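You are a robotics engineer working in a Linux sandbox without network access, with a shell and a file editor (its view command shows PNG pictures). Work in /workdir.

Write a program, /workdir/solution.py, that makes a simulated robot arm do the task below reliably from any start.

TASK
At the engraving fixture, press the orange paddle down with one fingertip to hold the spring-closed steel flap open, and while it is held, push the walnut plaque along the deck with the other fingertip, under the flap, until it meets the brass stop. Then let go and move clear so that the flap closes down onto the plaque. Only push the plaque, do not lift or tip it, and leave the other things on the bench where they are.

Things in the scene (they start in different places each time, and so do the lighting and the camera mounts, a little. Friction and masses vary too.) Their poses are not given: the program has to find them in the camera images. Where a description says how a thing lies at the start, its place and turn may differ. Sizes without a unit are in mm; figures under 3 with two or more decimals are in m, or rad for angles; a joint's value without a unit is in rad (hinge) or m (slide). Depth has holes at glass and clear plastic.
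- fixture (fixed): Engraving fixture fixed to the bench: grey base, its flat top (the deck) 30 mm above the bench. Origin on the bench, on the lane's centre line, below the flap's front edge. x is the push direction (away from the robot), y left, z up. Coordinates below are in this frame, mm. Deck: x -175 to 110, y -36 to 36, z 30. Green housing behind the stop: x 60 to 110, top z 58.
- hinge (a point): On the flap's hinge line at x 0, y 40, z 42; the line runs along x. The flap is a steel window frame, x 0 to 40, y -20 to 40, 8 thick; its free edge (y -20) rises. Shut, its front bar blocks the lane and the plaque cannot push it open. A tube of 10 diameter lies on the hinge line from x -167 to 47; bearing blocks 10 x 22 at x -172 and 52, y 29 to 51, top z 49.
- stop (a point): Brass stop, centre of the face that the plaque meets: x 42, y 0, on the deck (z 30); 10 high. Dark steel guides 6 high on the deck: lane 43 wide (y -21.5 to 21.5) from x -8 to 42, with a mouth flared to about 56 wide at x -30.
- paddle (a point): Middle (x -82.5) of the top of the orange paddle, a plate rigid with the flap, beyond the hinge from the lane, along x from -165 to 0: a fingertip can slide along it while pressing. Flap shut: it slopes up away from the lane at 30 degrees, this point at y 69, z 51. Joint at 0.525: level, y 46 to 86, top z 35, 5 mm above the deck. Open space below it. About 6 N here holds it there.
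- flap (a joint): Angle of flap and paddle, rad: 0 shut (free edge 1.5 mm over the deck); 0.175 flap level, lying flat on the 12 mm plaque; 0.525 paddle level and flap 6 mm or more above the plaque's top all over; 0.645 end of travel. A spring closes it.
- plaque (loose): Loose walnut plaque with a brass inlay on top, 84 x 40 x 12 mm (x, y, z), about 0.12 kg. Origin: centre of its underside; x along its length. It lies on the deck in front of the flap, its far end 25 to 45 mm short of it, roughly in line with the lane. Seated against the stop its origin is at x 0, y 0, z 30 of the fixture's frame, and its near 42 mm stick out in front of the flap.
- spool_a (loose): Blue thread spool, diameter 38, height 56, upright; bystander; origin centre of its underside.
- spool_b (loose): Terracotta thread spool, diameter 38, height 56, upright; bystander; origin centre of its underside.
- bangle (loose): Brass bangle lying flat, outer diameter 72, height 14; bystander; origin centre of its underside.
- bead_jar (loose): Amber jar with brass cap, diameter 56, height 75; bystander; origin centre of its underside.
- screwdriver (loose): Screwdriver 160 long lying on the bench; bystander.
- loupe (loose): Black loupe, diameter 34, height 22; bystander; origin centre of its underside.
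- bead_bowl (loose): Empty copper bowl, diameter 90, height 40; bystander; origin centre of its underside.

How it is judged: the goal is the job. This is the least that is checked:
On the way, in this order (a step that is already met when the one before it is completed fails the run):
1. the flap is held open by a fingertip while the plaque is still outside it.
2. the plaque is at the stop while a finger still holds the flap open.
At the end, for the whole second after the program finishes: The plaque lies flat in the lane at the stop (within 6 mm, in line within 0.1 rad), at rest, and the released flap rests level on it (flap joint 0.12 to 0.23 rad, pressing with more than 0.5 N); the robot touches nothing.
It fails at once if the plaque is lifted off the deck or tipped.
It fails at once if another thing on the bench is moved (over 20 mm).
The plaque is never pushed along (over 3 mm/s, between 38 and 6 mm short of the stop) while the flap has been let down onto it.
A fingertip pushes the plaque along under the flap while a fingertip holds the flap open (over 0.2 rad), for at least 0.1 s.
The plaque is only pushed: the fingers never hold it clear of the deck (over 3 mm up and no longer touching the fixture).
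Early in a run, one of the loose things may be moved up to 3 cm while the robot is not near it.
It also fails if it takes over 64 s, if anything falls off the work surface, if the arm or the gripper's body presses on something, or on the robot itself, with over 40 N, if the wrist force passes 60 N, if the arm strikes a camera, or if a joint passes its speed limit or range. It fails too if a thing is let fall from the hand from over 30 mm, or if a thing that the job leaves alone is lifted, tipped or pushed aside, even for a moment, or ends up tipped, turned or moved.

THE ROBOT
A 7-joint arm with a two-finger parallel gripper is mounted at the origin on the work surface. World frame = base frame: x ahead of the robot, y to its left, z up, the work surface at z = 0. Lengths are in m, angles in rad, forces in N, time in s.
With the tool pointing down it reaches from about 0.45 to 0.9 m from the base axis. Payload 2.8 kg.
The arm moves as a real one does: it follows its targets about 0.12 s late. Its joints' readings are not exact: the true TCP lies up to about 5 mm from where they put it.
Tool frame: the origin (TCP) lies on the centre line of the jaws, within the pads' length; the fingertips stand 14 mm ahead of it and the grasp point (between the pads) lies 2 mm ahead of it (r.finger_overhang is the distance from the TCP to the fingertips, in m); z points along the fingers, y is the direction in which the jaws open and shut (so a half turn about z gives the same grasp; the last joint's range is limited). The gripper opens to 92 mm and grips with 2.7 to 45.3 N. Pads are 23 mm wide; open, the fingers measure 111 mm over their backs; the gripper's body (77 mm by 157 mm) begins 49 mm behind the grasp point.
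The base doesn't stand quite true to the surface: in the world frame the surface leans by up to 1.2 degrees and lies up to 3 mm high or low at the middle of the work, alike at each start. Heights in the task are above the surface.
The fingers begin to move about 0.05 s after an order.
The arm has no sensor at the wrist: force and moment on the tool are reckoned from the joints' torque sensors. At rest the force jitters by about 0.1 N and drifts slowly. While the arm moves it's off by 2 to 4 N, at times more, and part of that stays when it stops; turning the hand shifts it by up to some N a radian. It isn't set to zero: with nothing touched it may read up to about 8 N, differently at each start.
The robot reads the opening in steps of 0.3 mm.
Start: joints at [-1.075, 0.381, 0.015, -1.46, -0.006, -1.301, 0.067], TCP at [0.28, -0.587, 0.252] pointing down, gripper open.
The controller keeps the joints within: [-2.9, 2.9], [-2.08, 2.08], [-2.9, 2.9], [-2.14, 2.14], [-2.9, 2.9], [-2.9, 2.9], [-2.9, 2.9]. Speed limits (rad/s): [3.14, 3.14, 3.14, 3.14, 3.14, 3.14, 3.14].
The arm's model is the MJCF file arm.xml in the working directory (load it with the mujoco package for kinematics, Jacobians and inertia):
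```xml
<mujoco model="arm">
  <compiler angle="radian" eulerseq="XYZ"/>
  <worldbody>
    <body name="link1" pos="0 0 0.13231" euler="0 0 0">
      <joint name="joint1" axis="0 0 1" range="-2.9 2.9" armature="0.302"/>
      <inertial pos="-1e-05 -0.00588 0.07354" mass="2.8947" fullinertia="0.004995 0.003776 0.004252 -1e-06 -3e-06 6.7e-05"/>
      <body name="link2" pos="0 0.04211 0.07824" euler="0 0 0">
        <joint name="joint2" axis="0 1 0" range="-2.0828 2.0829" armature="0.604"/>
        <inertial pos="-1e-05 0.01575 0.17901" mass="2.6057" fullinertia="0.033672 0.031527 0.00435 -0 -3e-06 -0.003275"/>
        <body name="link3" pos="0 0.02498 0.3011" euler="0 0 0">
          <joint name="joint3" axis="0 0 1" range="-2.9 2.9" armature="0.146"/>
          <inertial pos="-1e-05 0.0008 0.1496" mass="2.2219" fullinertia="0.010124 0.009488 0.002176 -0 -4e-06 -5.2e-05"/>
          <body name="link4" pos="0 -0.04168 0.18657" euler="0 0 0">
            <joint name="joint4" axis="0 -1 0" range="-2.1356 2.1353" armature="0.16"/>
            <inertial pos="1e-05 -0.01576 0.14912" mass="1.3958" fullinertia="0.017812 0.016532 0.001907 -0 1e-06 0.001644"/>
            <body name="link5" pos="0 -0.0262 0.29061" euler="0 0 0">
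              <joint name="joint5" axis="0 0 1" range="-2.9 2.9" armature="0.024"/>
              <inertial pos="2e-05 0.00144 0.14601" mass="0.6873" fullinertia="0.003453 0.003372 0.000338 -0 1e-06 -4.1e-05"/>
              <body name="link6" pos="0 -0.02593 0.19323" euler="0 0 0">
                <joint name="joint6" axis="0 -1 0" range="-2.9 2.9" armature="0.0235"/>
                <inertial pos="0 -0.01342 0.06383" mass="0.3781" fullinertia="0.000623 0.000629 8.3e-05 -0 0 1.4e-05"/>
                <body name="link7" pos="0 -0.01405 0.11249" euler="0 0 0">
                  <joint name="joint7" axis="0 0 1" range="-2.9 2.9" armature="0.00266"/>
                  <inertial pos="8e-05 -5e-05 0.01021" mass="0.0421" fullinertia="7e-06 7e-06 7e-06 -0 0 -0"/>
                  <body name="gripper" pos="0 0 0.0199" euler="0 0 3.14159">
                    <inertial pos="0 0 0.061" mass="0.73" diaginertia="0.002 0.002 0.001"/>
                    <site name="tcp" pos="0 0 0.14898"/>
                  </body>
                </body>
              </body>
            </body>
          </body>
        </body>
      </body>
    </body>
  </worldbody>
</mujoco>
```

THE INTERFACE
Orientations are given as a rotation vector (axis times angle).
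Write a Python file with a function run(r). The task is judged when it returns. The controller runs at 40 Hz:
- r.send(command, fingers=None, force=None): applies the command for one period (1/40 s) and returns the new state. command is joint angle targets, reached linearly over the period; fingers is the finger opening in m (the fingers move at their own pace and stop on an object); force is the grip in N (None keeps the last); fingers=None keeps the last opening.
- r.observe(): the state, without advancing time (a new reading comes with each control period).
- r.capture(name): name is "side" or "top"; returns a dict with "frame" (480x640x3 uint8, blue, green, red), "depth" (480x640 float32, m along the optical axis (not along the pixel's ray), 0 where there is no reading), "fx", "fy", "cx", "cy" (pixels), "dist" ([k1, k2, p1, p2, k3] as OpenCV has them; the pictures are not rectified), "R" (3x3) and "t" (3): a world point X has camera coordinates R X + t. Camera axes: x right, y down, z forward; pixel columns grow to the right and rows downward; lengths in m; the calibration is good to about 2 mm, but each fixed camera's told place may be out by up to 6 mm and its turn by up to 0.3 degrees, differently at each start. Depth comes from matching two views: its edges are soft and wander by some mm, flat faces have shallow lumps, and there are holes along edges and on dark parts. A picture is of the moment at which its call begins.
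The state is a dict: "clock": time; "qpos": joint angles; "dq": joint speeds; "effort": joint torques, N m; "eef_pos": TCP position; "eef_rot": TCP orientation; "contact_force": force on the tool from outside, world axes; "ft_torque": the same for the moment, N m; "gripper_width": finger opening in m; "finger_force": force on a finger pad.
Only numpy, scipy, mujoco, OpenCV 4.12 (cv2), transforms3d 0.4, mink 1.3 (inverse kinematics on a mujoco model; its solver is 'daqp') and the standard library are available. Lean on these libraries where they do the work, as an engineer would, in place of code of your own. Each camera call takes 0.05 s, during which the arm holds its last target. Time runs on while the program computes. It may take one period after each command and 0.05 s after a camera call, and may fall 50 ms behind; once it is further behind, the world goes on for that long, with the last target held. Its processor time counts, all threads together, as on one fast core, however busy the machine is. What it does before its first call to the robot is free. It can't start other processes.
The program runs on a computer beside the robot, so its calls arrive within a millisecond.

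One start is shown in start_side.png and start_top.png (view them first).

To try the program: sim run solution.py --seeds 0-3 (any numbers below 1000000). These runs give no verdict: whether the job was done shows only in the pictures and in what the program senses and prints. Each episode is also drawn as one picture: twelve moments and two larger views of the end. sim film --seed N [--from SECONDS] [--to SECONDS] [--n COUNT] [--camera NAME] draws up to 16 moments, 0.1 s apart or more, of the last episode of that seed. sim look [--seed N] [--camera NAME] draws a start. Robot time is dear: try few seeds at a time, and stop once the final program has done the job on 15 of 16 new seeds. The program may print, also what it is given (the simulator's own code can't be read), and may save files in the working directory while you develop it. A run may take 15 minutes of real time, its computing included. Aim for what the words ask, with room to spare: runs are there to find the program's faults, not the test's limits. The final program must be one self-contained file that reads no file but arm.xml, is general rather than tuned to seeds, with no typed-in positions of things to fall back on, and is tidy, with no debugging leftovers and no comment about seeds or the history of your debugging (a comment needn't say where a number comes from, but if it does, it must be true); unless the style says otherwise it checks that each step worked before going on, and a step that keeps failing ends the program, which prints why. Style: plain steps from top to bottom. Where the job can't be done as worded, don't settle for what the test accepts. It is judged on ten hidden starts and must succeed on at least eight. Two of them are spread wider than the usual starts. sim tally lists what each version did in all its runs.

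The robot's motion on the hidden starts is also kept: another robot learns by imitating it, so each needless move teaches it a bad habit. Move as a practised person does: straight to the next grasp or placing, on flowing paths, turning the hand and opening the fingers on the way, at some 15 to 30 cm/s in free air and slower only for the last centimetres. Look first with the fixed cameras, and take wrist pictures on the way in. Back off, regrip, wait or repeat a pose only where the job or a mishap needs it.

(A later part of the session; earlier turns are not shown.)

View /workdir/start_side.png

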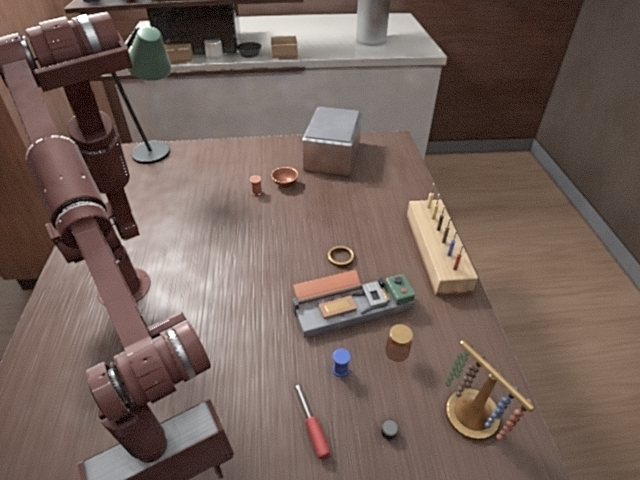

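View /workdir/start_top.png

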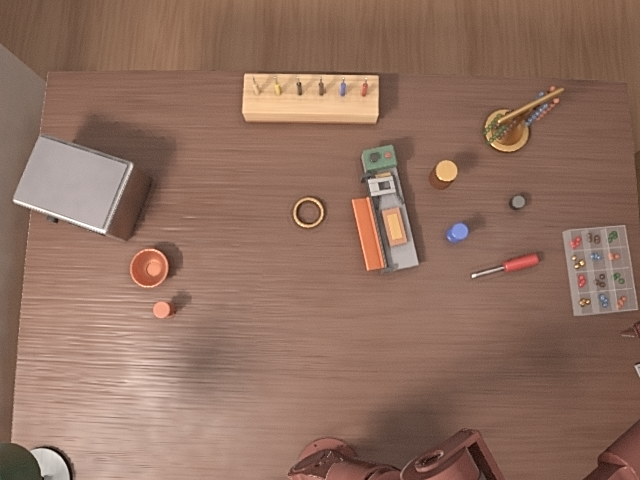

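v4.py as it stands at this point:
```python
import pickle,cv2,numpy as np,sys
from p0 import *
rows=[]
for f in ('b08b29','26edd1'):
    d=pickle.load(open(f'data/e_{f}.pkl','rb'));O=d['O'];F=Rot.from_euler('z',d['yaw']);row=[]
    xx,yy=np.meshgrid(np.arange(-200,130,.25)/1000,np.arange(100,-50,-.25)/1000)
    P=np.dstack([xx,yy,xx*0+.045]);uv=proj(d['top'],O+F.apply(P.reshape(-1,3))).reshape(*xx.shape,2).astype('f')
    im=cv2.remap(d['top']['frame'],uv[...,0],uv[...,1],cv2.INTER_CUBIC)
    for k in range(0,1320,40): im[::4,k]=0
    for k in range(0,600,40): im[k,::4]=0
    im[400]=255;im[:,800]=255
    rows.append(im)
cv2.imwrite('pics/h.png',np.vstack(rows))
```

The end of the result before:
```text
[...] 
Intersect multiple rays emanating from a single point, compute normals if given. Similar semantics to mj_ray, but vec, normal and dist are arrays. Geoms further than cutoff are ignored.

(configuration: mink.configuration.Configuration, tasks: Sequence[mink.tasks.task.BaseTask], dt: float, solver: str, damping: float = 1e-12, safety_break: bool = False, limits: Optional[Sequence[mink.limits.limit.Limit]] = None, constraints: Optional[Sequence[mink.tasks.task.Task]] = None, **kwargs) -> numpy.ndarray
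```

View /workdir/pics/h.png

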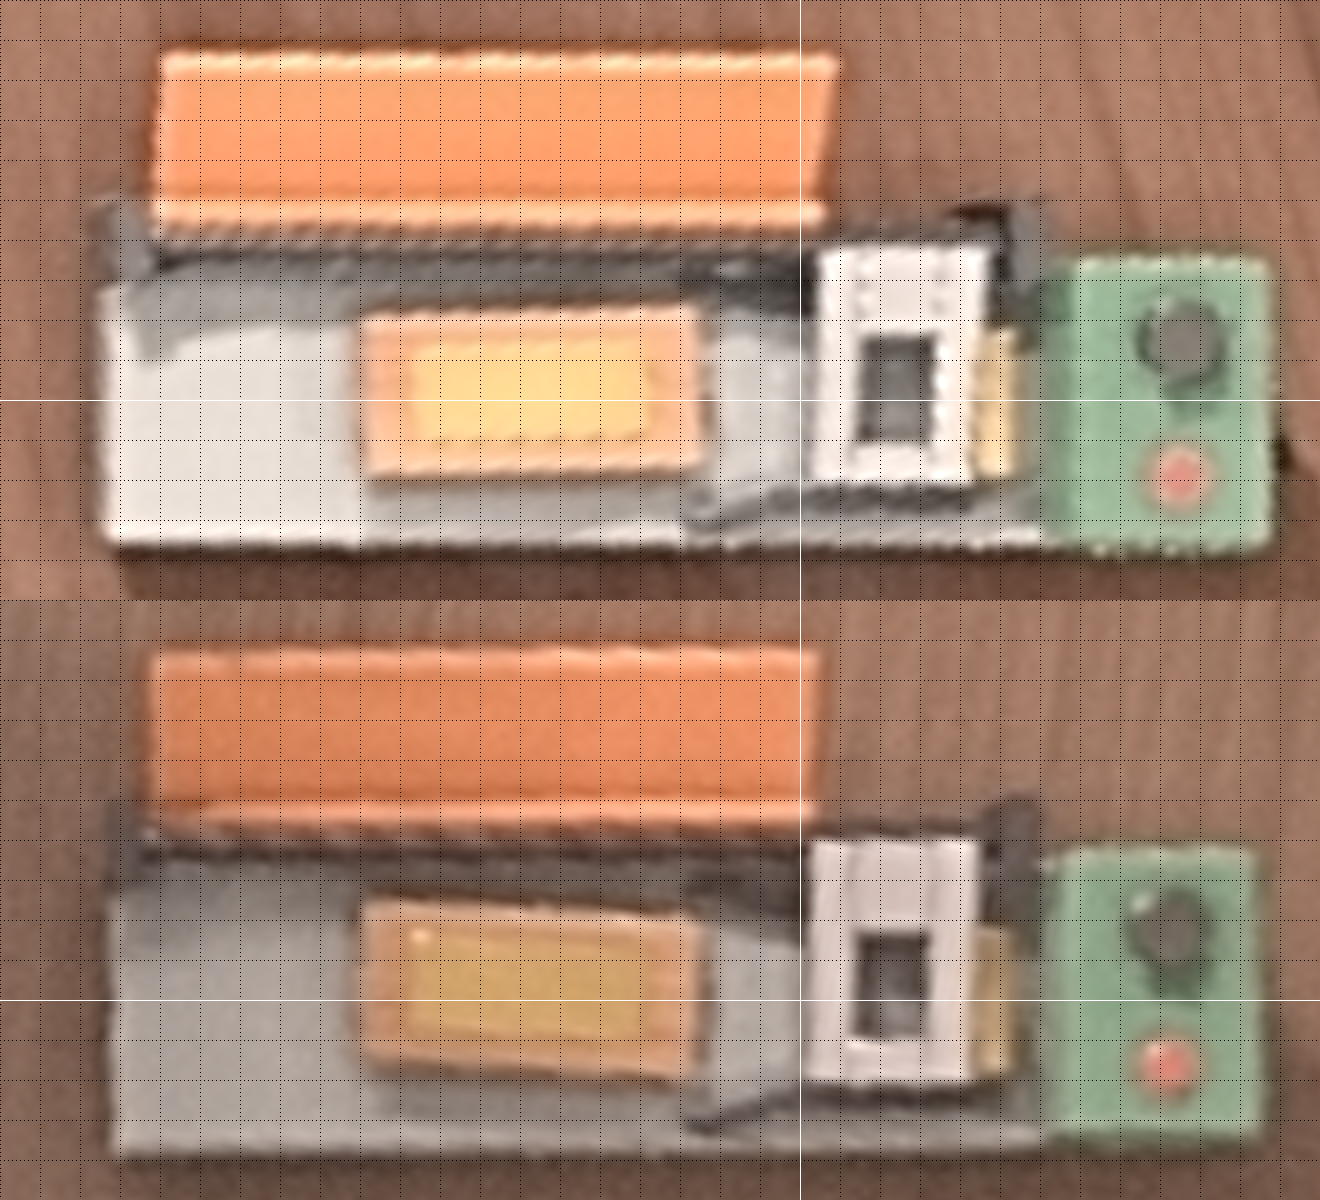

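```bash
cd /workdir; cat > part1.py <<'E'
"""Hold the fixture's flap open with one fingertip and push the plaque home with the other.

The fixture, the plaque, the flap's angle and the hand itself are all measured by fitting
one ray-cast model to the depth pictures. Because the hand and the fixture are measured in
the same camera, that camera's mounting error and the arm's reading error cancel.
"""
import cv2
import mink
import mujoco
import numpy as np
from scipy.interpolate import CubicSpline
from scipy.spatial.transform import Rotation

MM = 1e-3


def box(x, y, z):
    """MJCF box from its extents in mm."""
    span = np.array([x, y, z]) * MM
    pos, half = span.mean(1), (span[:, 1] - span[:, 0]) / 2
    return '<geom type="box" pos="%g %g %g" size="%g %g %g"/>' % (*pos, *half)


SCENE_XML = f"""
<mujoco><compiler angle="radian"/><worldbody>
  <body name="bench" mocap="true">
    <geom type="plane" size="0 0 1"/>
    <body name="fixture">
      <joint type="slide" axis="1 0 0"/><joint type="slide" axis="0 1 0"/>
      <joint type="slide" axis="0 0 1"/><joint axis="0 0 1"/>
      {box((-175, 110), (-36, 36), (0, 30))} {box((60, 110), (-35, 35), (30, 58))}
      {box((-177, -167), (29, 51), (0, 49))} {box((47, 57), (29, 51), (0, 49))}
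      {box((42, 52), (-18, 18), (30, 40))}
      {box((-8, 42), (-26, -21.5), (30, 36))} {box((-8, 42), (21.5, 26), (30, 36))}
      <geom type="cylinder" size="0.005" fromto="-0.167 0.04 0.042 0.047 0.04 0.042"/>
      <body name="flap" pos="0 0.04 0.042">
        <joint axis="-1 0 0"/>
        <frame euler="0.175 0 0">
          {box((0, 40), (-60, -50), (0, 8))} {box((0, 40), (-24, 0), (0, 8))}
          {box((0, 11), (-50, -24), (0, 8))} {box((29, 40), (-50, -24), (0, 8))}
        </frame>
        <frame euler="0.525 0 0">{box((-165, 0), (3, 46), (-11, -7))}</frame>
      </body>
      <body name="plaque" pos="0 0 0.03">
        <joint type="slide" axis="1 0 0"/><joint type="slide" axis="0 1 0"/><joint axis="0 0 1"/>
        {box((-42, 42), (-20, 20), (0, 12))}
      </body>
    </body>
  </body>
  <body name="tool" mocap="true">
    <body name="hand">
      <joint type="slide" axis="1 0 0"/><joint type="slide" axis="0 1 0"/>
      <joint type="slide" axis="0 0 1"/>
      {box((-20, 20), (-76, 76), (-149, -64))}
      <geom type="cylinder" size="0.018" fromto="0 0 -0.149 0 0 -0.2"/>
    </body>
  </body>
</worldbody></mujoco>"""

# Each part's joints in the scene model, and the difference steps used in fitting them.
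PARTS = {
    "fixture": (slice(0, 4), (1.5 * MM, 1.5 * MM, 1 * MM, 0.015)),
    "flap": (slice(4, 5), (0.04,)),
    "plaque": (slice(5, 8), (2 * MM, 2 * MM, 0.06)),
    "hand": (slice(8, 11), (2 * MM, 2 * MM, 2 * MM)),
}


class Failure(Exception):
    """A step that could not be made to work."""


class Picture:
    """A depth picture, with each pixel's ray and point in the world frame."""

    def __init__(self, shot, rays=None):
        if rays is None:
            matrix = np.array([[shot["fx"], 0, shot["cx"]], [0, shot["fy"], shot["cy"]], [0, 0, 1]])
            size = shot["depth"].shape[::-1]
            u, v = cv2.initInverseRectificationMap(matrix, shot["dist"], None, np.eye(3), size, cv2.CV_32F)
            rays = np.dstack([u, v, np.ones_like(u)]) @ shot["R"]
        self.rays = rays
        self.eye = -shot["R"].T @ shot["t"]
        self.depth = shot["depth"]
        self.shot = shot

    def points(self, stride):
        depth, rays = self.depth[::stride, ::stride], self.rays[::stride, ::stride]
        return self.eye + rays[depth > 0] * depth[depth > 0, None]

    def pixels(self, points):
        s = self.shot
        matrix = np.array([[s["fx"], 0, s["cx"]], [0, s["fy"], s["cy"]], [0, 0, 1]])
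        return cv2.projectPoints(points, cv2.Rodrigues(s["R"])[0], s["t"], matrix, s["dist"])[0][:, 0]


class Scene:
    """The model of fixture, plaque and hand, as posed by one camera's pictures."""

    def __init__(self):
        self.model = mujoco.MjModel.from_xml_string(SCENE_XML)
        self.data = mujoco.MjData(self.model)
        self.data.mocap_pos[1] = (0, 0, -1)

    def __getitem__(self, part):
        return self.data.qpos[PARTS[part][0]].copy()

    def __setitem__(self, part, value):
        self.data.qpos[PARTS[part][0]] = value
        mujoco.mj_kinematics(self.model, self.data)

    def frame(self, name):
        body = self.data.body(name)
        return body.xpos.copy(), Rotation.from_quat(body.xquat, scalar_first=True)

    def place(self, name, position, rotation):
        i = self.model.body(name).mocapid[0]
        self.data.mocap_pos[i] = position
        self.data.mocap_quat[i] = rotation.as_quat(scalar_first=True)
        mujoco.mj_kinematics(self.model, self.data)

    def cast(self, eye, rays):
        """Distance along each ray, in ray lengths, and the body that it meets."""
        geom, distance = np.empty(len(rays), np.int32), np.empty(len(rays))
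        mujoco.mj_multiRay(self.model, self.data, eye, rays.ravel(), None, True, -1,
                           geom, distance, None, len(rays), 10.0)
        return distance, self.model.geom_bodyid[geom]

    def fit(self, picture, part, rounds=3):
        """Refine a part's joints on the depth. Returns the share of its pixels that agree."""
        body = self.model.body(part).id
        signs = np.array([(x, y, z) for x in (-1, 1) for y in (-1, 1) for z in (-1, 1)])
        bodies = [body, self.model.body("flap").id] if part == "fixture" else [body]
        corners = np.vstack([
            self.data.geom_xpos[g] + (signs * self.model.geom_aabb[g, 3:]) @ self.data.geom_xmat[g].reshape(3, 3).T
            for g in np.flatnonzero(np.isin(self.model.geom_bodyid, bodies))])
        outline = np.zeros(picture.depth.shape, np.uint8)
        cv2.fillConvexPoly(outline, cv2.convexHull(picture.pixels(corners).round().astype(np.int32)), 1)
        outline = cv2.dilate(outline, np.ones((11, 11), np.uint8))
        u, v, width, height = cv2.boundingRect(outline)
        if not width:
            return 0.0
        window = np.s_[v:v + height, u:u + width]
        inside, seen = outline[window] > 0, picture.depth[window]
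        rays = picture.rays[window][inside]
        soften = lambda image: cv2.GaussianBlur(image, (5, 5), BLUR)
        cover, used = soften(inside.astype(float)), inside & (seen > 0)

        def render(joints):
            self[part] = joints
            image = np.zeros(inside.shape)
            image[inside] = self.cast(picture.eye, rays)[0]
            return soften(image)[used] / cover[used]

        joints, steps = self[part], np.diag(PARTS[part][1])
        for _ in range(rounds):
            jacobian = np.array([render(joints + s) - render(joints - s) for s in steps]).T / 2
            model = render(joints)
            tolerance = 4 * MM + np.linalg.norm(jacobian, axis=1) / 2
            weight = 1 / np.hypot(tolerance, seen[used] - model)
            move = np.linalg.lstsq(jacobian * weight[:, None], (seen[used] - model) * weight, rcond=None)[0]
            joints = joints + np.clip(1.3 * move, -2, 2) @ steps
            if DBG: print('   ',part,len(rays),np.round(joints*1000,1))
        error = np.abs(seen[used] - render(joints))
        own = np.isin(self.cast(picture.eye, rays)[1], bodies)[used[inside]]
        self.last=(window,used,seen[used]-render(joints))
        return float(np.mean(error[own] < 6 * MM)) if own.any() else 0.0

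BLUR=1.0; DBG=False

def find_bench(picture, scene):
    """Fit the bench's plane and pose the scene on it. Returns the points in the bench's frame."""
    points = picture.points(2)
    points = points[(np.abs(points[:, 0] - 0.6) < 0.35) & (np.abs(points[:, 1]) < 0.45)]
    terms = np.c_[points[:, :2], np.ones(len(points))]
    plane = np.zeros(3)
    for band in (20 * MM, 8 * MM, 5 * MM):
        near = np.abs(terms @ plane - points[:, 2]) < band
        plane = np.linalg.lstsq(terms[near], points[near, 2], rcond=None)[0]
    origin, lean = np.array([0, 0, plane[2]]), Rotation.from_rotvec([plane[1], -plane[0], 0])
    scene.place("bench", origin, lean)
    return lean.inv().apply(points - origin)


GRID = 6 * MM
TEMPLATE_REACH = 33  # cells from the fixture's origin


def fixture_templates():
    """Height maps of the fixture, with masks, for each turn that the search tries."""
    scene, templates = Scene(), []
    scene["plaque"] = (-77 * MM, 0, 0)
    cells = np.arange(-TEMPLATE_REACH, TEMPLATE_REACH + 1) * GRID
    x, y = np.meshgrid(cells, cells, indexing="ij")
    eye = np.array([0, 0, 5.0])
    rays = (np.dstack([x, y, 0 * x + 0.04]) - eye).reshape(-1, 3)
    for turn in np.arange(-1.2, 1.21, 0.06):
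        scene["fixture"] = (0, 0, 0, turn)
        heights = (eye[2] + scene.cast(eye, rays)[0] * rays[:, 2]).reshape(x.shape).astype(np.float32)
        mask = cv2.dilate(np.uint8(heights > 0.01), np.ones((5, 5), np.uint8)).astype(np.float32)
        templates.append((turn, heights, mask))
    return templates


def search_fixture(points, templates):
    """Rough pose of the fixture among points in the bench's frame."""
    low = points[:, :2].min(0)
    cell = np.round((points[:, :2] - low) / GRID).astype(int)
    total, count = np.zeros((2, *(cell.max(0) + 1)), np.float32)
    np.add.at(total, tuple(cell.T), np.clip(points[:, 2], 0, 0.08))
    np.add.at(count, tuple(cell.T), 1)
    heights = np.pad(total / np.maximum(count, 1), TEMPLATE_REACH // 2)
    found = []
    for turn, template, mask in templates:
        cost, _, (j, i), _ = cv2.minMaxLoc(cv2.matchTemplate(heights, template, cv2.TM_SQDIFF, mask=mask))
        x, y = low + (np.array([i, j]) + TEMPLATE_REACH - TEMPLATE_REACH // 2) * GRID
        found.append((cost / mask.sum(), (x, y, 0, turn)))
    return min(found)[1]


def find_plaque(picture, scene):
    """Find the plaque anywhere on the deck. Returns the share of its pixels that agree."""
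    costs = []
    origin, turn = scene.frame("fixture")
    x, y = np.meshgrid(np.arange(-175, 0, 2), np.arange(-36, 33, 2), indexing="ij")
    tops = origin + turn.apply(np.c_[x.ravel(), y.ravel(), np.full(x.size, 42)] * MM)
    u, v = np.clip(picture.pixels(tops).round().astype(int), 0, (639, 479)).T
    depth = picture.depth[v, u]
    height = turn.inv().apply(picture.eye + picture.rays[v, u] * depth[:, None] - origin)[:, 2]
    raised = ((depth > 0) & (np.abs(height - 42 * MM) < 5 * MM)).reshape(x.shape)
    votes = cv2.boxFilter(raised - 0.3, -1, (21, 43), borderType=cv2.BORDER_CONSTANT)
    best = votes.argmax()
    scene["plaque"] = (x.flat[best] * MM, y.flat[best] * MM, 0)
    return scene.fit(picture, "plaque", rounds=5)
E
cat > t1.py <<'E'
import pickle,time,sys,numpy as np,cv2
cv2.setNumThreads(1)
import part1 as S
from part1 import *
np.set_printoptions(suppress=True,linewidth=200)
T=fixture_templates();ims=[]
for i in range(8):
    S.DBG=i==0
    d=pickle.load(open(f'data/s{i}.pkl','rb'));row=[]
    for n in('top','side'):
        t=[time.perf_counter()];sc=Scene();p=Picture(d[n]);t.append(time.perf_counter());pts=find_bench(p,sc);t.append(time.perf_counter())
        if n=='top': g=search_fixture(pts,T)
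        t.append(time.perf_counter())
        sc['fixture']=g;sc['plaque']=(-.077,0,0);a=sc.fit(p,'fixture',5);t.append(time.perf_counter())
        w,u,e=sc.last;im=np.zeros(u.shape);im[u]=e;im=cv2.applyColorMap(np.clip(128+im/.015*128,0,255).astype(np.uint8),cv2.COLORMAP_JET);im[~u]=0
        pad=np.zeros((150,150,3),np.uint8);pad[:im.shape[0],:im.shape[1]]=im[:150,:150];row.append(cv2.resize(pad,None,fx=3,fy=3,interpolation=0))
        b=find_plaque(p,sc);t.append(time.perf_counter());c=sc.fit(p,'flap')
        print(i,n,np.round(np.array(g)*1000),np.round(sc['fixture']*1000,1),round(a,2),np.round(sc['plaque']*1000,1),round(b,2),sc['flap'].round(3),np.round(np.diff(t)*1000))
    ims.append(np.vstack(row))
cv2.imwrite('pics/h.png',np.hstack(ims[:4]))
E
python3 t1.py
```

View /workdir/pics/h.png

```text
    fixture 8524 [ 640.1  -91.7    0.5 -301. ]
    fixture 8524 [ 640.1  -92.5    0.4 -300.5]
    fixture 8524 [ 640.1  -92.8    0.4 -301.2]
    fixture 8524 [ 640.2  -93.     0.3 -301.1]
    fixture 8524 [ 640.2  -93.     0.4 -301.3]
    plaque 1519 [-71.    2.   19.9]
    plaque 1519 [-71.    2.   24.7]
    plaque 1519 [-70.9   2.   25.9]
    plaque 1519 [-71.    2.   24.2]
    plaque 1519 [-70.9   2.   25.5]
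    flap 4679 [13.9]
    flap 4679 [16.1]
    flap 4679 [18.1]
0 top [ 640.  -90.    0. -300.] [ 640.2  -93.     0.4 -301.3] 0.89 [-70.9   2.   25.5] 0.95 [0.018] [ 62.   8. 104.  82.  16.]
    fixture 7536 [ 637.7  -92.9    0.3 -295.5]
    fixture 7536 [ 636.2  -94.     0.3 -293.7]
    fixture 7536 [ 635.7  -94.1    0.1 -292.6]
    fixture 7536 [ 635.3  -94.2    0.  -294.8]
    fixture 7536 [ 635.   -94.3    0.  -295.9]
    plaque 1250 [-70.6   2.    2. ]
    plaque 1250 [-70.6   2.5  13.2]
    plaque 1250 [-70.5   2.5   7.2]
    plaque 1250 [-70.5   2.6   6.1]
    plaque 1250 [-70.5   2.6   3. ]
    flap 3654 [1.9]
    flap 3654 [0.4]
    flap 3654 [0.4]
0 side [ 640.  -90.    0. -300.] [ 635.   -94.3    0.  -295.9] 0.89 [-70.5   2.6   3. ] 0.96 [0.] [62.  8.  0. 67. 17.]
1 top [538. -18.   0. 240.] [541.  -16.5  -0.2 211.1] 0.89 [-74.5  -0.7  46.2] 0.98 [-0.007] [53.  7. 87. 64. 16.]
1 side [538. -18.   0. 240.] [547.6 -28.2  -0.3 210.5] 0.89 [-74.   -2.2  19.8] 0.99 [0.013] [50.  6.  0. 61. 14.]
2 top [ 568.  -36.    0. -240.] [ 571.7  -38.8    0.3 -249.1] 0.88 [-74.8   1.4  18.5] 0.99 [-0.003] [53.  7. 87. 61. 14.]
2 side [ 568.  -36.    0. -240.] [ 574.3  -36.6   -0.8 -245.7] 0.88 [-75.3   0.4 -11.4] 0.95 [0.014] [53.  6.  0. 60. 15.]
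3 top [598.  30.   0. 180.] [599.5  31.9  -0.  211.6] 0.86 [-83.4  -1.1 100.2] 0.97 [0.006] [49.  7. 84. 64. 13.]
3 side [598.  30.   0. 180.] [602.4  34.9  -0.5 216.7] 0.9 [-80.4  -1.4  97.3] 0.94 [0.001] [52.  7.  0. 60. 14.]
4 top [610. -12.   0. 120.] [612.7  -9.1  -0.4 156. ] 0.86 [-82.5  -0.3 -19.2] 0.98 [-0.017] [49.  7. 84. 63. 14.]
4 side [610. -12.   0. 120.] [613.3 -15.9  -0.4 162.2] 0.89 [-80.6  -0.5  29. ] 0.93 [-0.007] [53.  6.  0. 56. 14.]
5 top [ 616.  120.    0. -120.] [ 614.6  117.1    0.2 -135.9] 0.87 [-84.4  -0.8 -35.8] 0.97 [0.016] [49.  7. 85. 76. 15.]
5 side [ 616.  120.    0. -120.] [ 613.1  116.     0.  -127.1] 0.83 [-84.2  -0.9 -51.3] 0.88 [-0.007] [48.  6.  0. 48. 13.]
6 top [514. 120.   0. 120.] [515.9 122.7   0.3 163.4] 0.9 [-72.3   1.6 -41.4] 0.99 [0.02] [53.  7. 95. 71. 15.]
6 side [514. 120.   0. 120.] [520.5 124.7  -0.7 161.8] 0.87 [-68.8   3.2 -17.1] 0.93 [-0.004] [55.  6.  0. 51. 13.]
7 top [ 562.  156.    0. -180.] [ 563.3  153.     0.2 -166.6] 0.88 [-80.2   1.7  35.8] 0.97 [0.023] [52.  7. 87. 70. 16.]
7 side [ 562.  156.    0. -180.] [ 559.8  153.8   -0.  -166. ] 0.84 [-77.9   3.5 -11.8] 0.9 [0.009] [53.  6.  0. 44. 12.]
```

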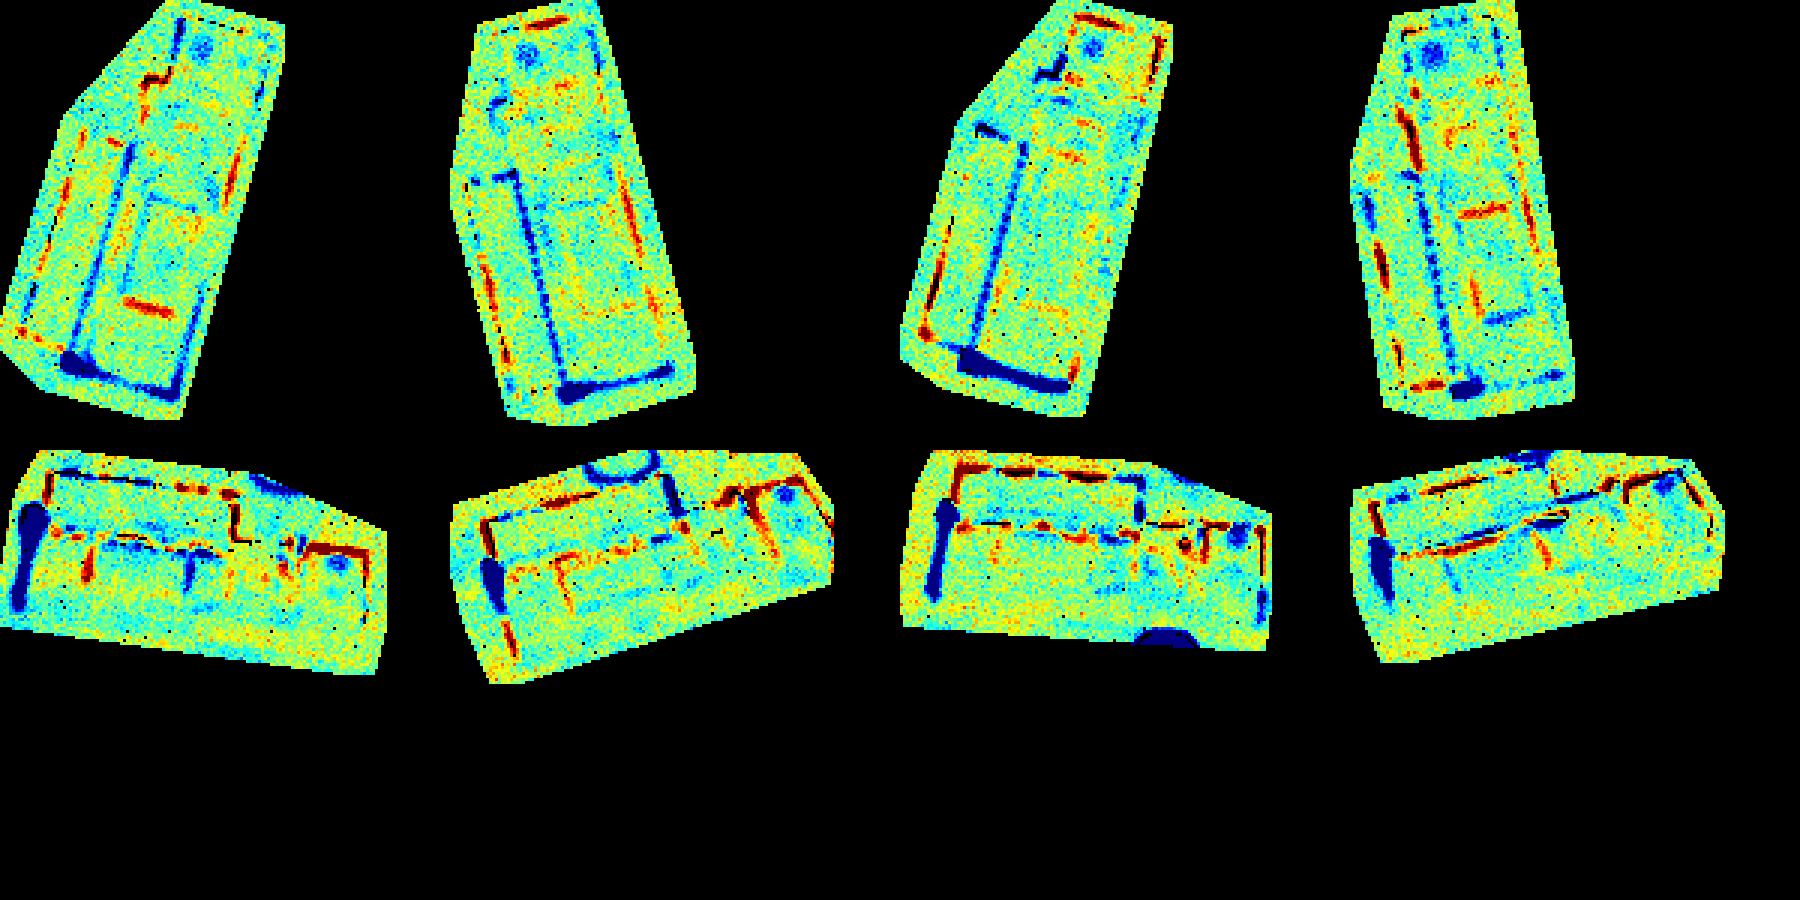

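```bash
cd /workdir; sed -i 's/box((-175, 110), (-36, 36), (0, 30))/box((-178, 110), (-36, 36), (0, 30))/; s/box((-177, -167), (29, 51), (0, 49))/box((-178, -167), (29, 51), (0, 49))/; s/<frame euler="0.525 0 0">{box((-165, 0), (3, 46), (-11, -7))}<\/frame>/<frame euler="0.525 0 0">\n          {box((-165, 0), (3, 46), (-11, -7))} {box((-165, 0), (0, 6), (-11, 0))}\n        <\/frame>/' part1.py
python3 t1.py | grep -v '^  '; cp pics/h.png pics/h1.png
cat > t2.py <<'E'
import pickle,time,sys,numpy as np,cv2
import part1 as S
from part1 import *
np.set_printoptions(suppress=True,linewidth=200)
T=fixture_templates();ims=[]
for f in ('b08b29','26edd1'):
    d=pickle.load(open(f'data/e_{f}.pkl','rb'));row=[]
    sc=Scene();g=search_fixture(find_bench(Picture(d['top']),sc),T);p=Picture(d['side']);find_bench(p,sc);sc['fixture']=g;sc['plaque']=(-.077,0,0);sc.fit(p,'fixture',6)
    for n in 'abc':
        top,c,s=d[n];p=Picture(c);R=Rotation.from_rotvec(s['eef_rot']);sc.place('tool',s['eef_pos'],R);sc['hand']=0
        t=time.time();a=sc.fit(p,'hand',6);t=time.time()-t
        w,u,e=sc.last;im=np.zeros(u.shape);im[u]=e;im=cv2.applyColorMap(np.clip(128+im/.015*128,0,255).astype(np.uint8),cv2.COLORMAP_JET);im[~u]=0
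        pad=np.zeros((130,130,3),np.uint8);pad[:im.shape[0],:im.shape[1]]=im[:130,:130];row.append(cv2.resize(pad,None,fx=4,fy=4,interpolation=0))
        print(f,n,(R.apply(sc['hand'])*1000).round(1),a,t,find_plaque(p,sc),(sc['plaque']*1000).round(1))
    ims.append(np.hstack(row))
cv2.imwrite('pics/h.png',np.vstack(ims))
E
python3 t2.py
```

View /workdir/pics/h.png

```text
0 top [ 640.  -90.    0. -300.] [ 640.3  -93.1    0.2 -300.4] 0.92 [-71.    2.2  28.5] 0.95 [0.009] [68.  8. 93. 95. 16.]
0 side [ 640.  -90.    0. -300.] [ 635.   -94.3   -0.  -295.9] 0.89 [-70.5   2.7   6. ] 0.95 [-0.001] [57.  7.  0. 72. 17.]
1 top [538. -18.   0. 240.] [541.2 -16.5  -0.3 211.2] 0.92 [-74.7  -0.6  43.1] 0.98 [-0.015] [52.  8. 96. 72. 16.]
1 side [538. -18.   0. 240.] [548.1 -28.1  -0.3 209.8] 0.9 [-74.4  -2.2  21.5] 0.99 [0.01] [48.  5.  0. 96. 28.]
2 top [ 568.  -36.    0. -240.] [ 571.7  -38.8    0.2 -249.4] 0.91 [-74.8   1.4  21.3] 0.99 [-0.018] [ 62.  13. 117. 129.  26.]
2 side [ 568.  -36.    0. -240.] [ 574.4  -36.7   -0.8 -247. ] 0.88 [-75.5   0.3 -10.8] 0.95 [0.013] [85.  9.  0. 90. 15.]
3 top [598.  30.   0. 180.] [599.9  32.   -0.1 212.1] 0.89 [-83.7  -1.1  98. ] 0.98 [-0.002] [51.  7. 84. 69. 15.]
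3 side [598.  30.   0. 180.] [602.6  34.9  -0.5 216.3] 0.89 [-80.6  -1.1  86.5] 0.94 [0.001] [52.  6.  0. 63. 14.]
4 top [610. -12.   0. 120.] [613.2  -9.   -0.5 156.8] 0.89 [-82.9  -0.2 -19.5] 0.99 [-0.02] [52.  7. 86. 70. 15.]
4 side [610. -12.   0. 120.] [613.4 -15.9  -0.5 161.4] 0.89 [-80.6  -0.6  26.3] 0.94 [-0.008] [48.  6.  0. 64. 16.]
5 top [ 616.  120.    0. -120.] [ 614.6  117.     0.2 -136.5] 0.89 [-84.4  -0.8 -34.8] 0.97 [0.003] [51.  7. 89. 78. 17.]
5 side [ 616.  120.    0. -120.] [ 613.1  116.    -0.  -127.6] 0.83 [-83.5  -1.1 -34. ] 0.89 [-0.006] [52.  6.  0. 50. 13.]
6 top [514. 120.   0. 120.] [516.  122.7   0.1 164.1] 0.91 [-72.4   1.7 -43. ] 0.99 [0.007] [54.  7. 85. 75. 17.]
6 side [514. 120.   0. 120.] [521.1 124.8  -0.8 161.9] 0.88 [-69.6   3.1 -14. ] 0.92 [-0.005] [51.  6.  0. 61. 14.]
7 top [ 562.  150.    0. -180.] [ 563.3  152.8    0.1 -168.3] 0.89 [-80.2   1.8  37.4] 0.97 [0.019] [51.  7. 87. 80. 17.]
7 side [ 562.  150.    0. -180.] [ 559.8  153.9    0.  -163.9] 0.84 [-77.9   3.5 -11.3] 0.89 [0.008] [52.  8.  0. 52. 14.]
b08b29 a [-2.9 -1.3 -1.5] 0.7102604997341839 0.0190584659576416 0.9686888454011742 [-70.6   2.1  23.1]
b08b29 b [-3.7 -1.7 -2.2] 0.6969512195121951 0.01938939094543457 0.9607072691552063 [-70.8   2.8 -23.2]
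b08b29 c [-3.1 -1.2 -2.1] 0.8259109311740891 0.02831435203552246 0.9389763779527559 [-69.5   4.2 -12. ]
26edd1 a [-0.8  1.6  0.3] 0.6745843230403801 0.015330314636230469 0.8997429305912596 [-69.5   3.1 -35. ]
26edd1 b [-0.5 -0.   1.5] 0.6542783059636992 0.01655411720275879 0.9203084832904884 [-68.5   3.6 -18.4]
26edd1 c [-0.5  1.7  0.7] 0.8122699386503067 0.02597522735595703 0.8688946015424165 [-69.2   4.2 -22.5]
```

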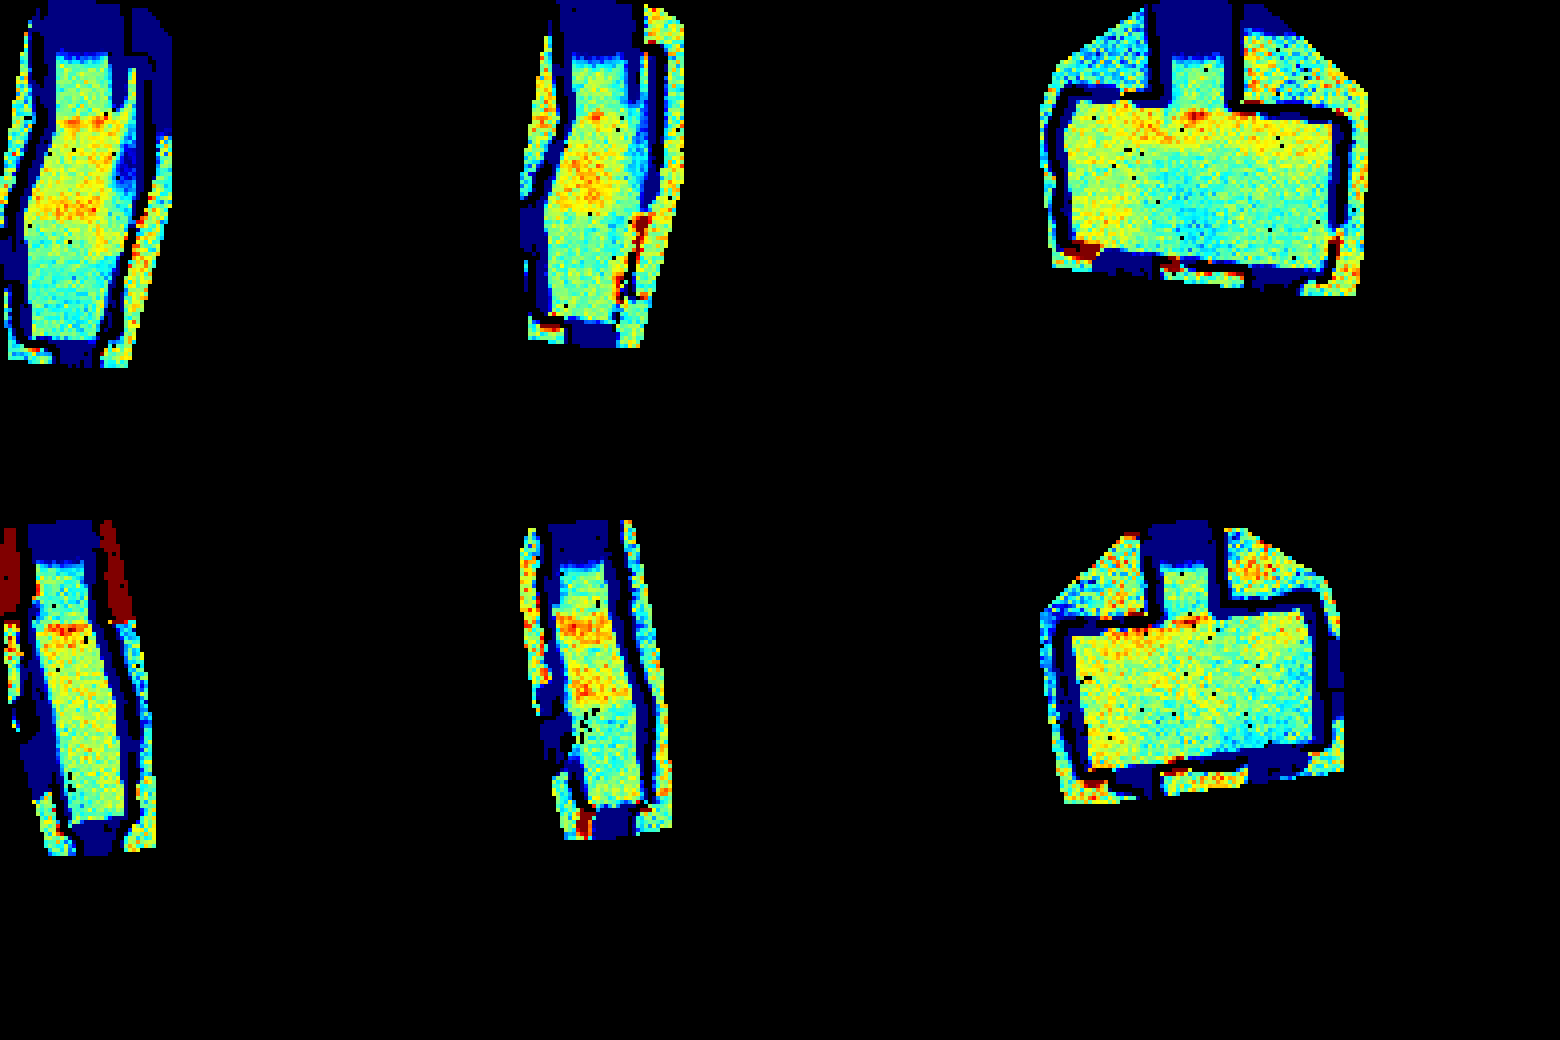

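```bash
cd /workdir; python3 - <<'E'
s=open('part1.py').read()
s=s.replace('''            return soften(image)[used] / cover[used]''','''            image[~inside] = 9
            for _ in range(FAT):
                nearest = cv2.erode(image, np.ones((3, 3)))
                image = np.where(image - nearest > 0.08, nearest, image)
            image[~inside] = 0
            return soften(image)[used] / cover[used]''')
s=s.replace('BLUR=1.0;','BLUR=1.0; FAT=1;')
s=s.replace('''      <geom type="cylinder" size="0.018" fromto="0 0 -0.149 0 0 -0.2"/>''','''      <geom type="cylinder" size="0.018" fromto="0 0 -0.149 0 0 -0.18"/>''')
open('part1.py','w').write(s)
E
cat > t2.py <<'E'
import pickle,time,sys,numpy as np,cv2
import part1 as S
from part1 import *
np.set_printoptions(suppress=True,linewidth=200)
T=fixture_templates();ims=[]
for f in ('b08b29','26edd1'):
    d=pickle.load(open(f'data/e_{f}.pkl','rb'));row=[];row2=[]
    sc=Scene();g=search_fixture(find_bench(Picture(d['top']),sc),T);p=Picture(d['side']);find_bench(p,sc);sc['fixture']=g;sc['plaque']=(-.077,0,0);sc.fit(p,'fixture',6)
    for n in 'abc':
        top,c,s=d[n];p=Picture(c);R=Rotation.from_rotvec(s['eef_rot']);sc.place('tool',s['eef_pos'],R)
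        for S.FAT in (0,1,2):
            sc['hand']=0;a=sc.fit(p,'hand',10)
            print(f,n,S.FAT,(R.apply(sc['hand'])*1000).round(1),a)
        w,u,e=sc.last;im=np.zeros(u.shape);im[u]=e;im=cv2.applyColorMap(np.clip(128+im/.015*128,0,255).astype(np.uint8),cv2.COLORMAP_JET);im[~u]=0
        pad=np.zeros((80,110,3),np.uint8);pad[:im.shape[0],:im.shape[1]]=im[:80,:110];row2.append(cv2.resize(pad,None,fx=5,fy=5,interpolation=0))
        o,_=sc.frame('hand');u0,v0=(p.pixels((o+[0,0,.06])[None])[0]-[39,42]).astype(int)
        im=cv2.resize(c['frame'][v0:v0+80,u0:u0+79],None,fx=7,fy=7,interpolation=cv2.INTER_CUBIC)[:,:550].copy()
        import itertools
        for B in (((-20,20),(-76,76),(-149,-64)),((-11.5,11.5),(30,34),(-30,14)),((-11.5,11.5),(-34,-30),(-30,14))):
            C=np.array(list(itertools.product(*B)))*1e-3;q=((p.pixels(o+R.apply(C))-[u0,v0]+.5)*7).astype(int)
            for i in range(8):
                for b in(1,2,4):
                    if not i&b: cv2.line(im,tuple(q[i]),tuple(q[i|b]),(0,255,0),1)
        row.append(im)
    ims+= [np.hstack(row),np.hstack(row2)]
cv2.imwrite('pics/h.png',np.vstack(ims))
E
python3 t2.py
```

View /workdir/pics/h.png

```text
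b08b29 a 0 [-3.  -1.5 -1.5] 0.691609977324263
b08b29 a 1 [-3.2 -1.2 -0.9] 0.733784545967287
b08b29 a 2 [-2.8 -1.  -1.2] 0.7670068027210885
b08b29 b 0 [-3.9 -1.9 -2.4] 0.6722044728434505
b08b29 b 1 [-4.2 -1.4 -2.5] 0.6864244741873805
b08b29 b 2 [-3.9 -1.3 -2.7] 0.7220101781170484
b08b29 c 0 [-3.5 -1.  -2.3] 0.8323310930314821
b08b29 c 1 [-3.5 -1.  -3.1] 0.8844114528101803
b08b29 c 2 [-3.5 -1.1 -3.8] 0.89798087141339
26edd1 a 0 [-1.2  1.9  0. ] 0.6681184668989547
26edd1 a 1 [-1.1  2.5  0.9] 0.7435008665511266
26edd1 a 2 [-2.1  2.7  0.7] 0.8017467248908297
26edd1 b 0 [-0.4  0.2  1.4] 0.6238447319778189
26edd1 b 1 [-0.1  1.1  1.6] 0.7014787430683919
26edd1 b 2 [-0.9  1.4  1.5] 0.7263450834879406
26edd1 c 0 [-0.8  1.8  0.7] 0.8165098374679213
26edd1 c 1 [-0.3  1.8  0.1] 0.8886032562125107
26edd1 c 2 [-0.1  1.9 -0.7] 0.9102619149849721
```

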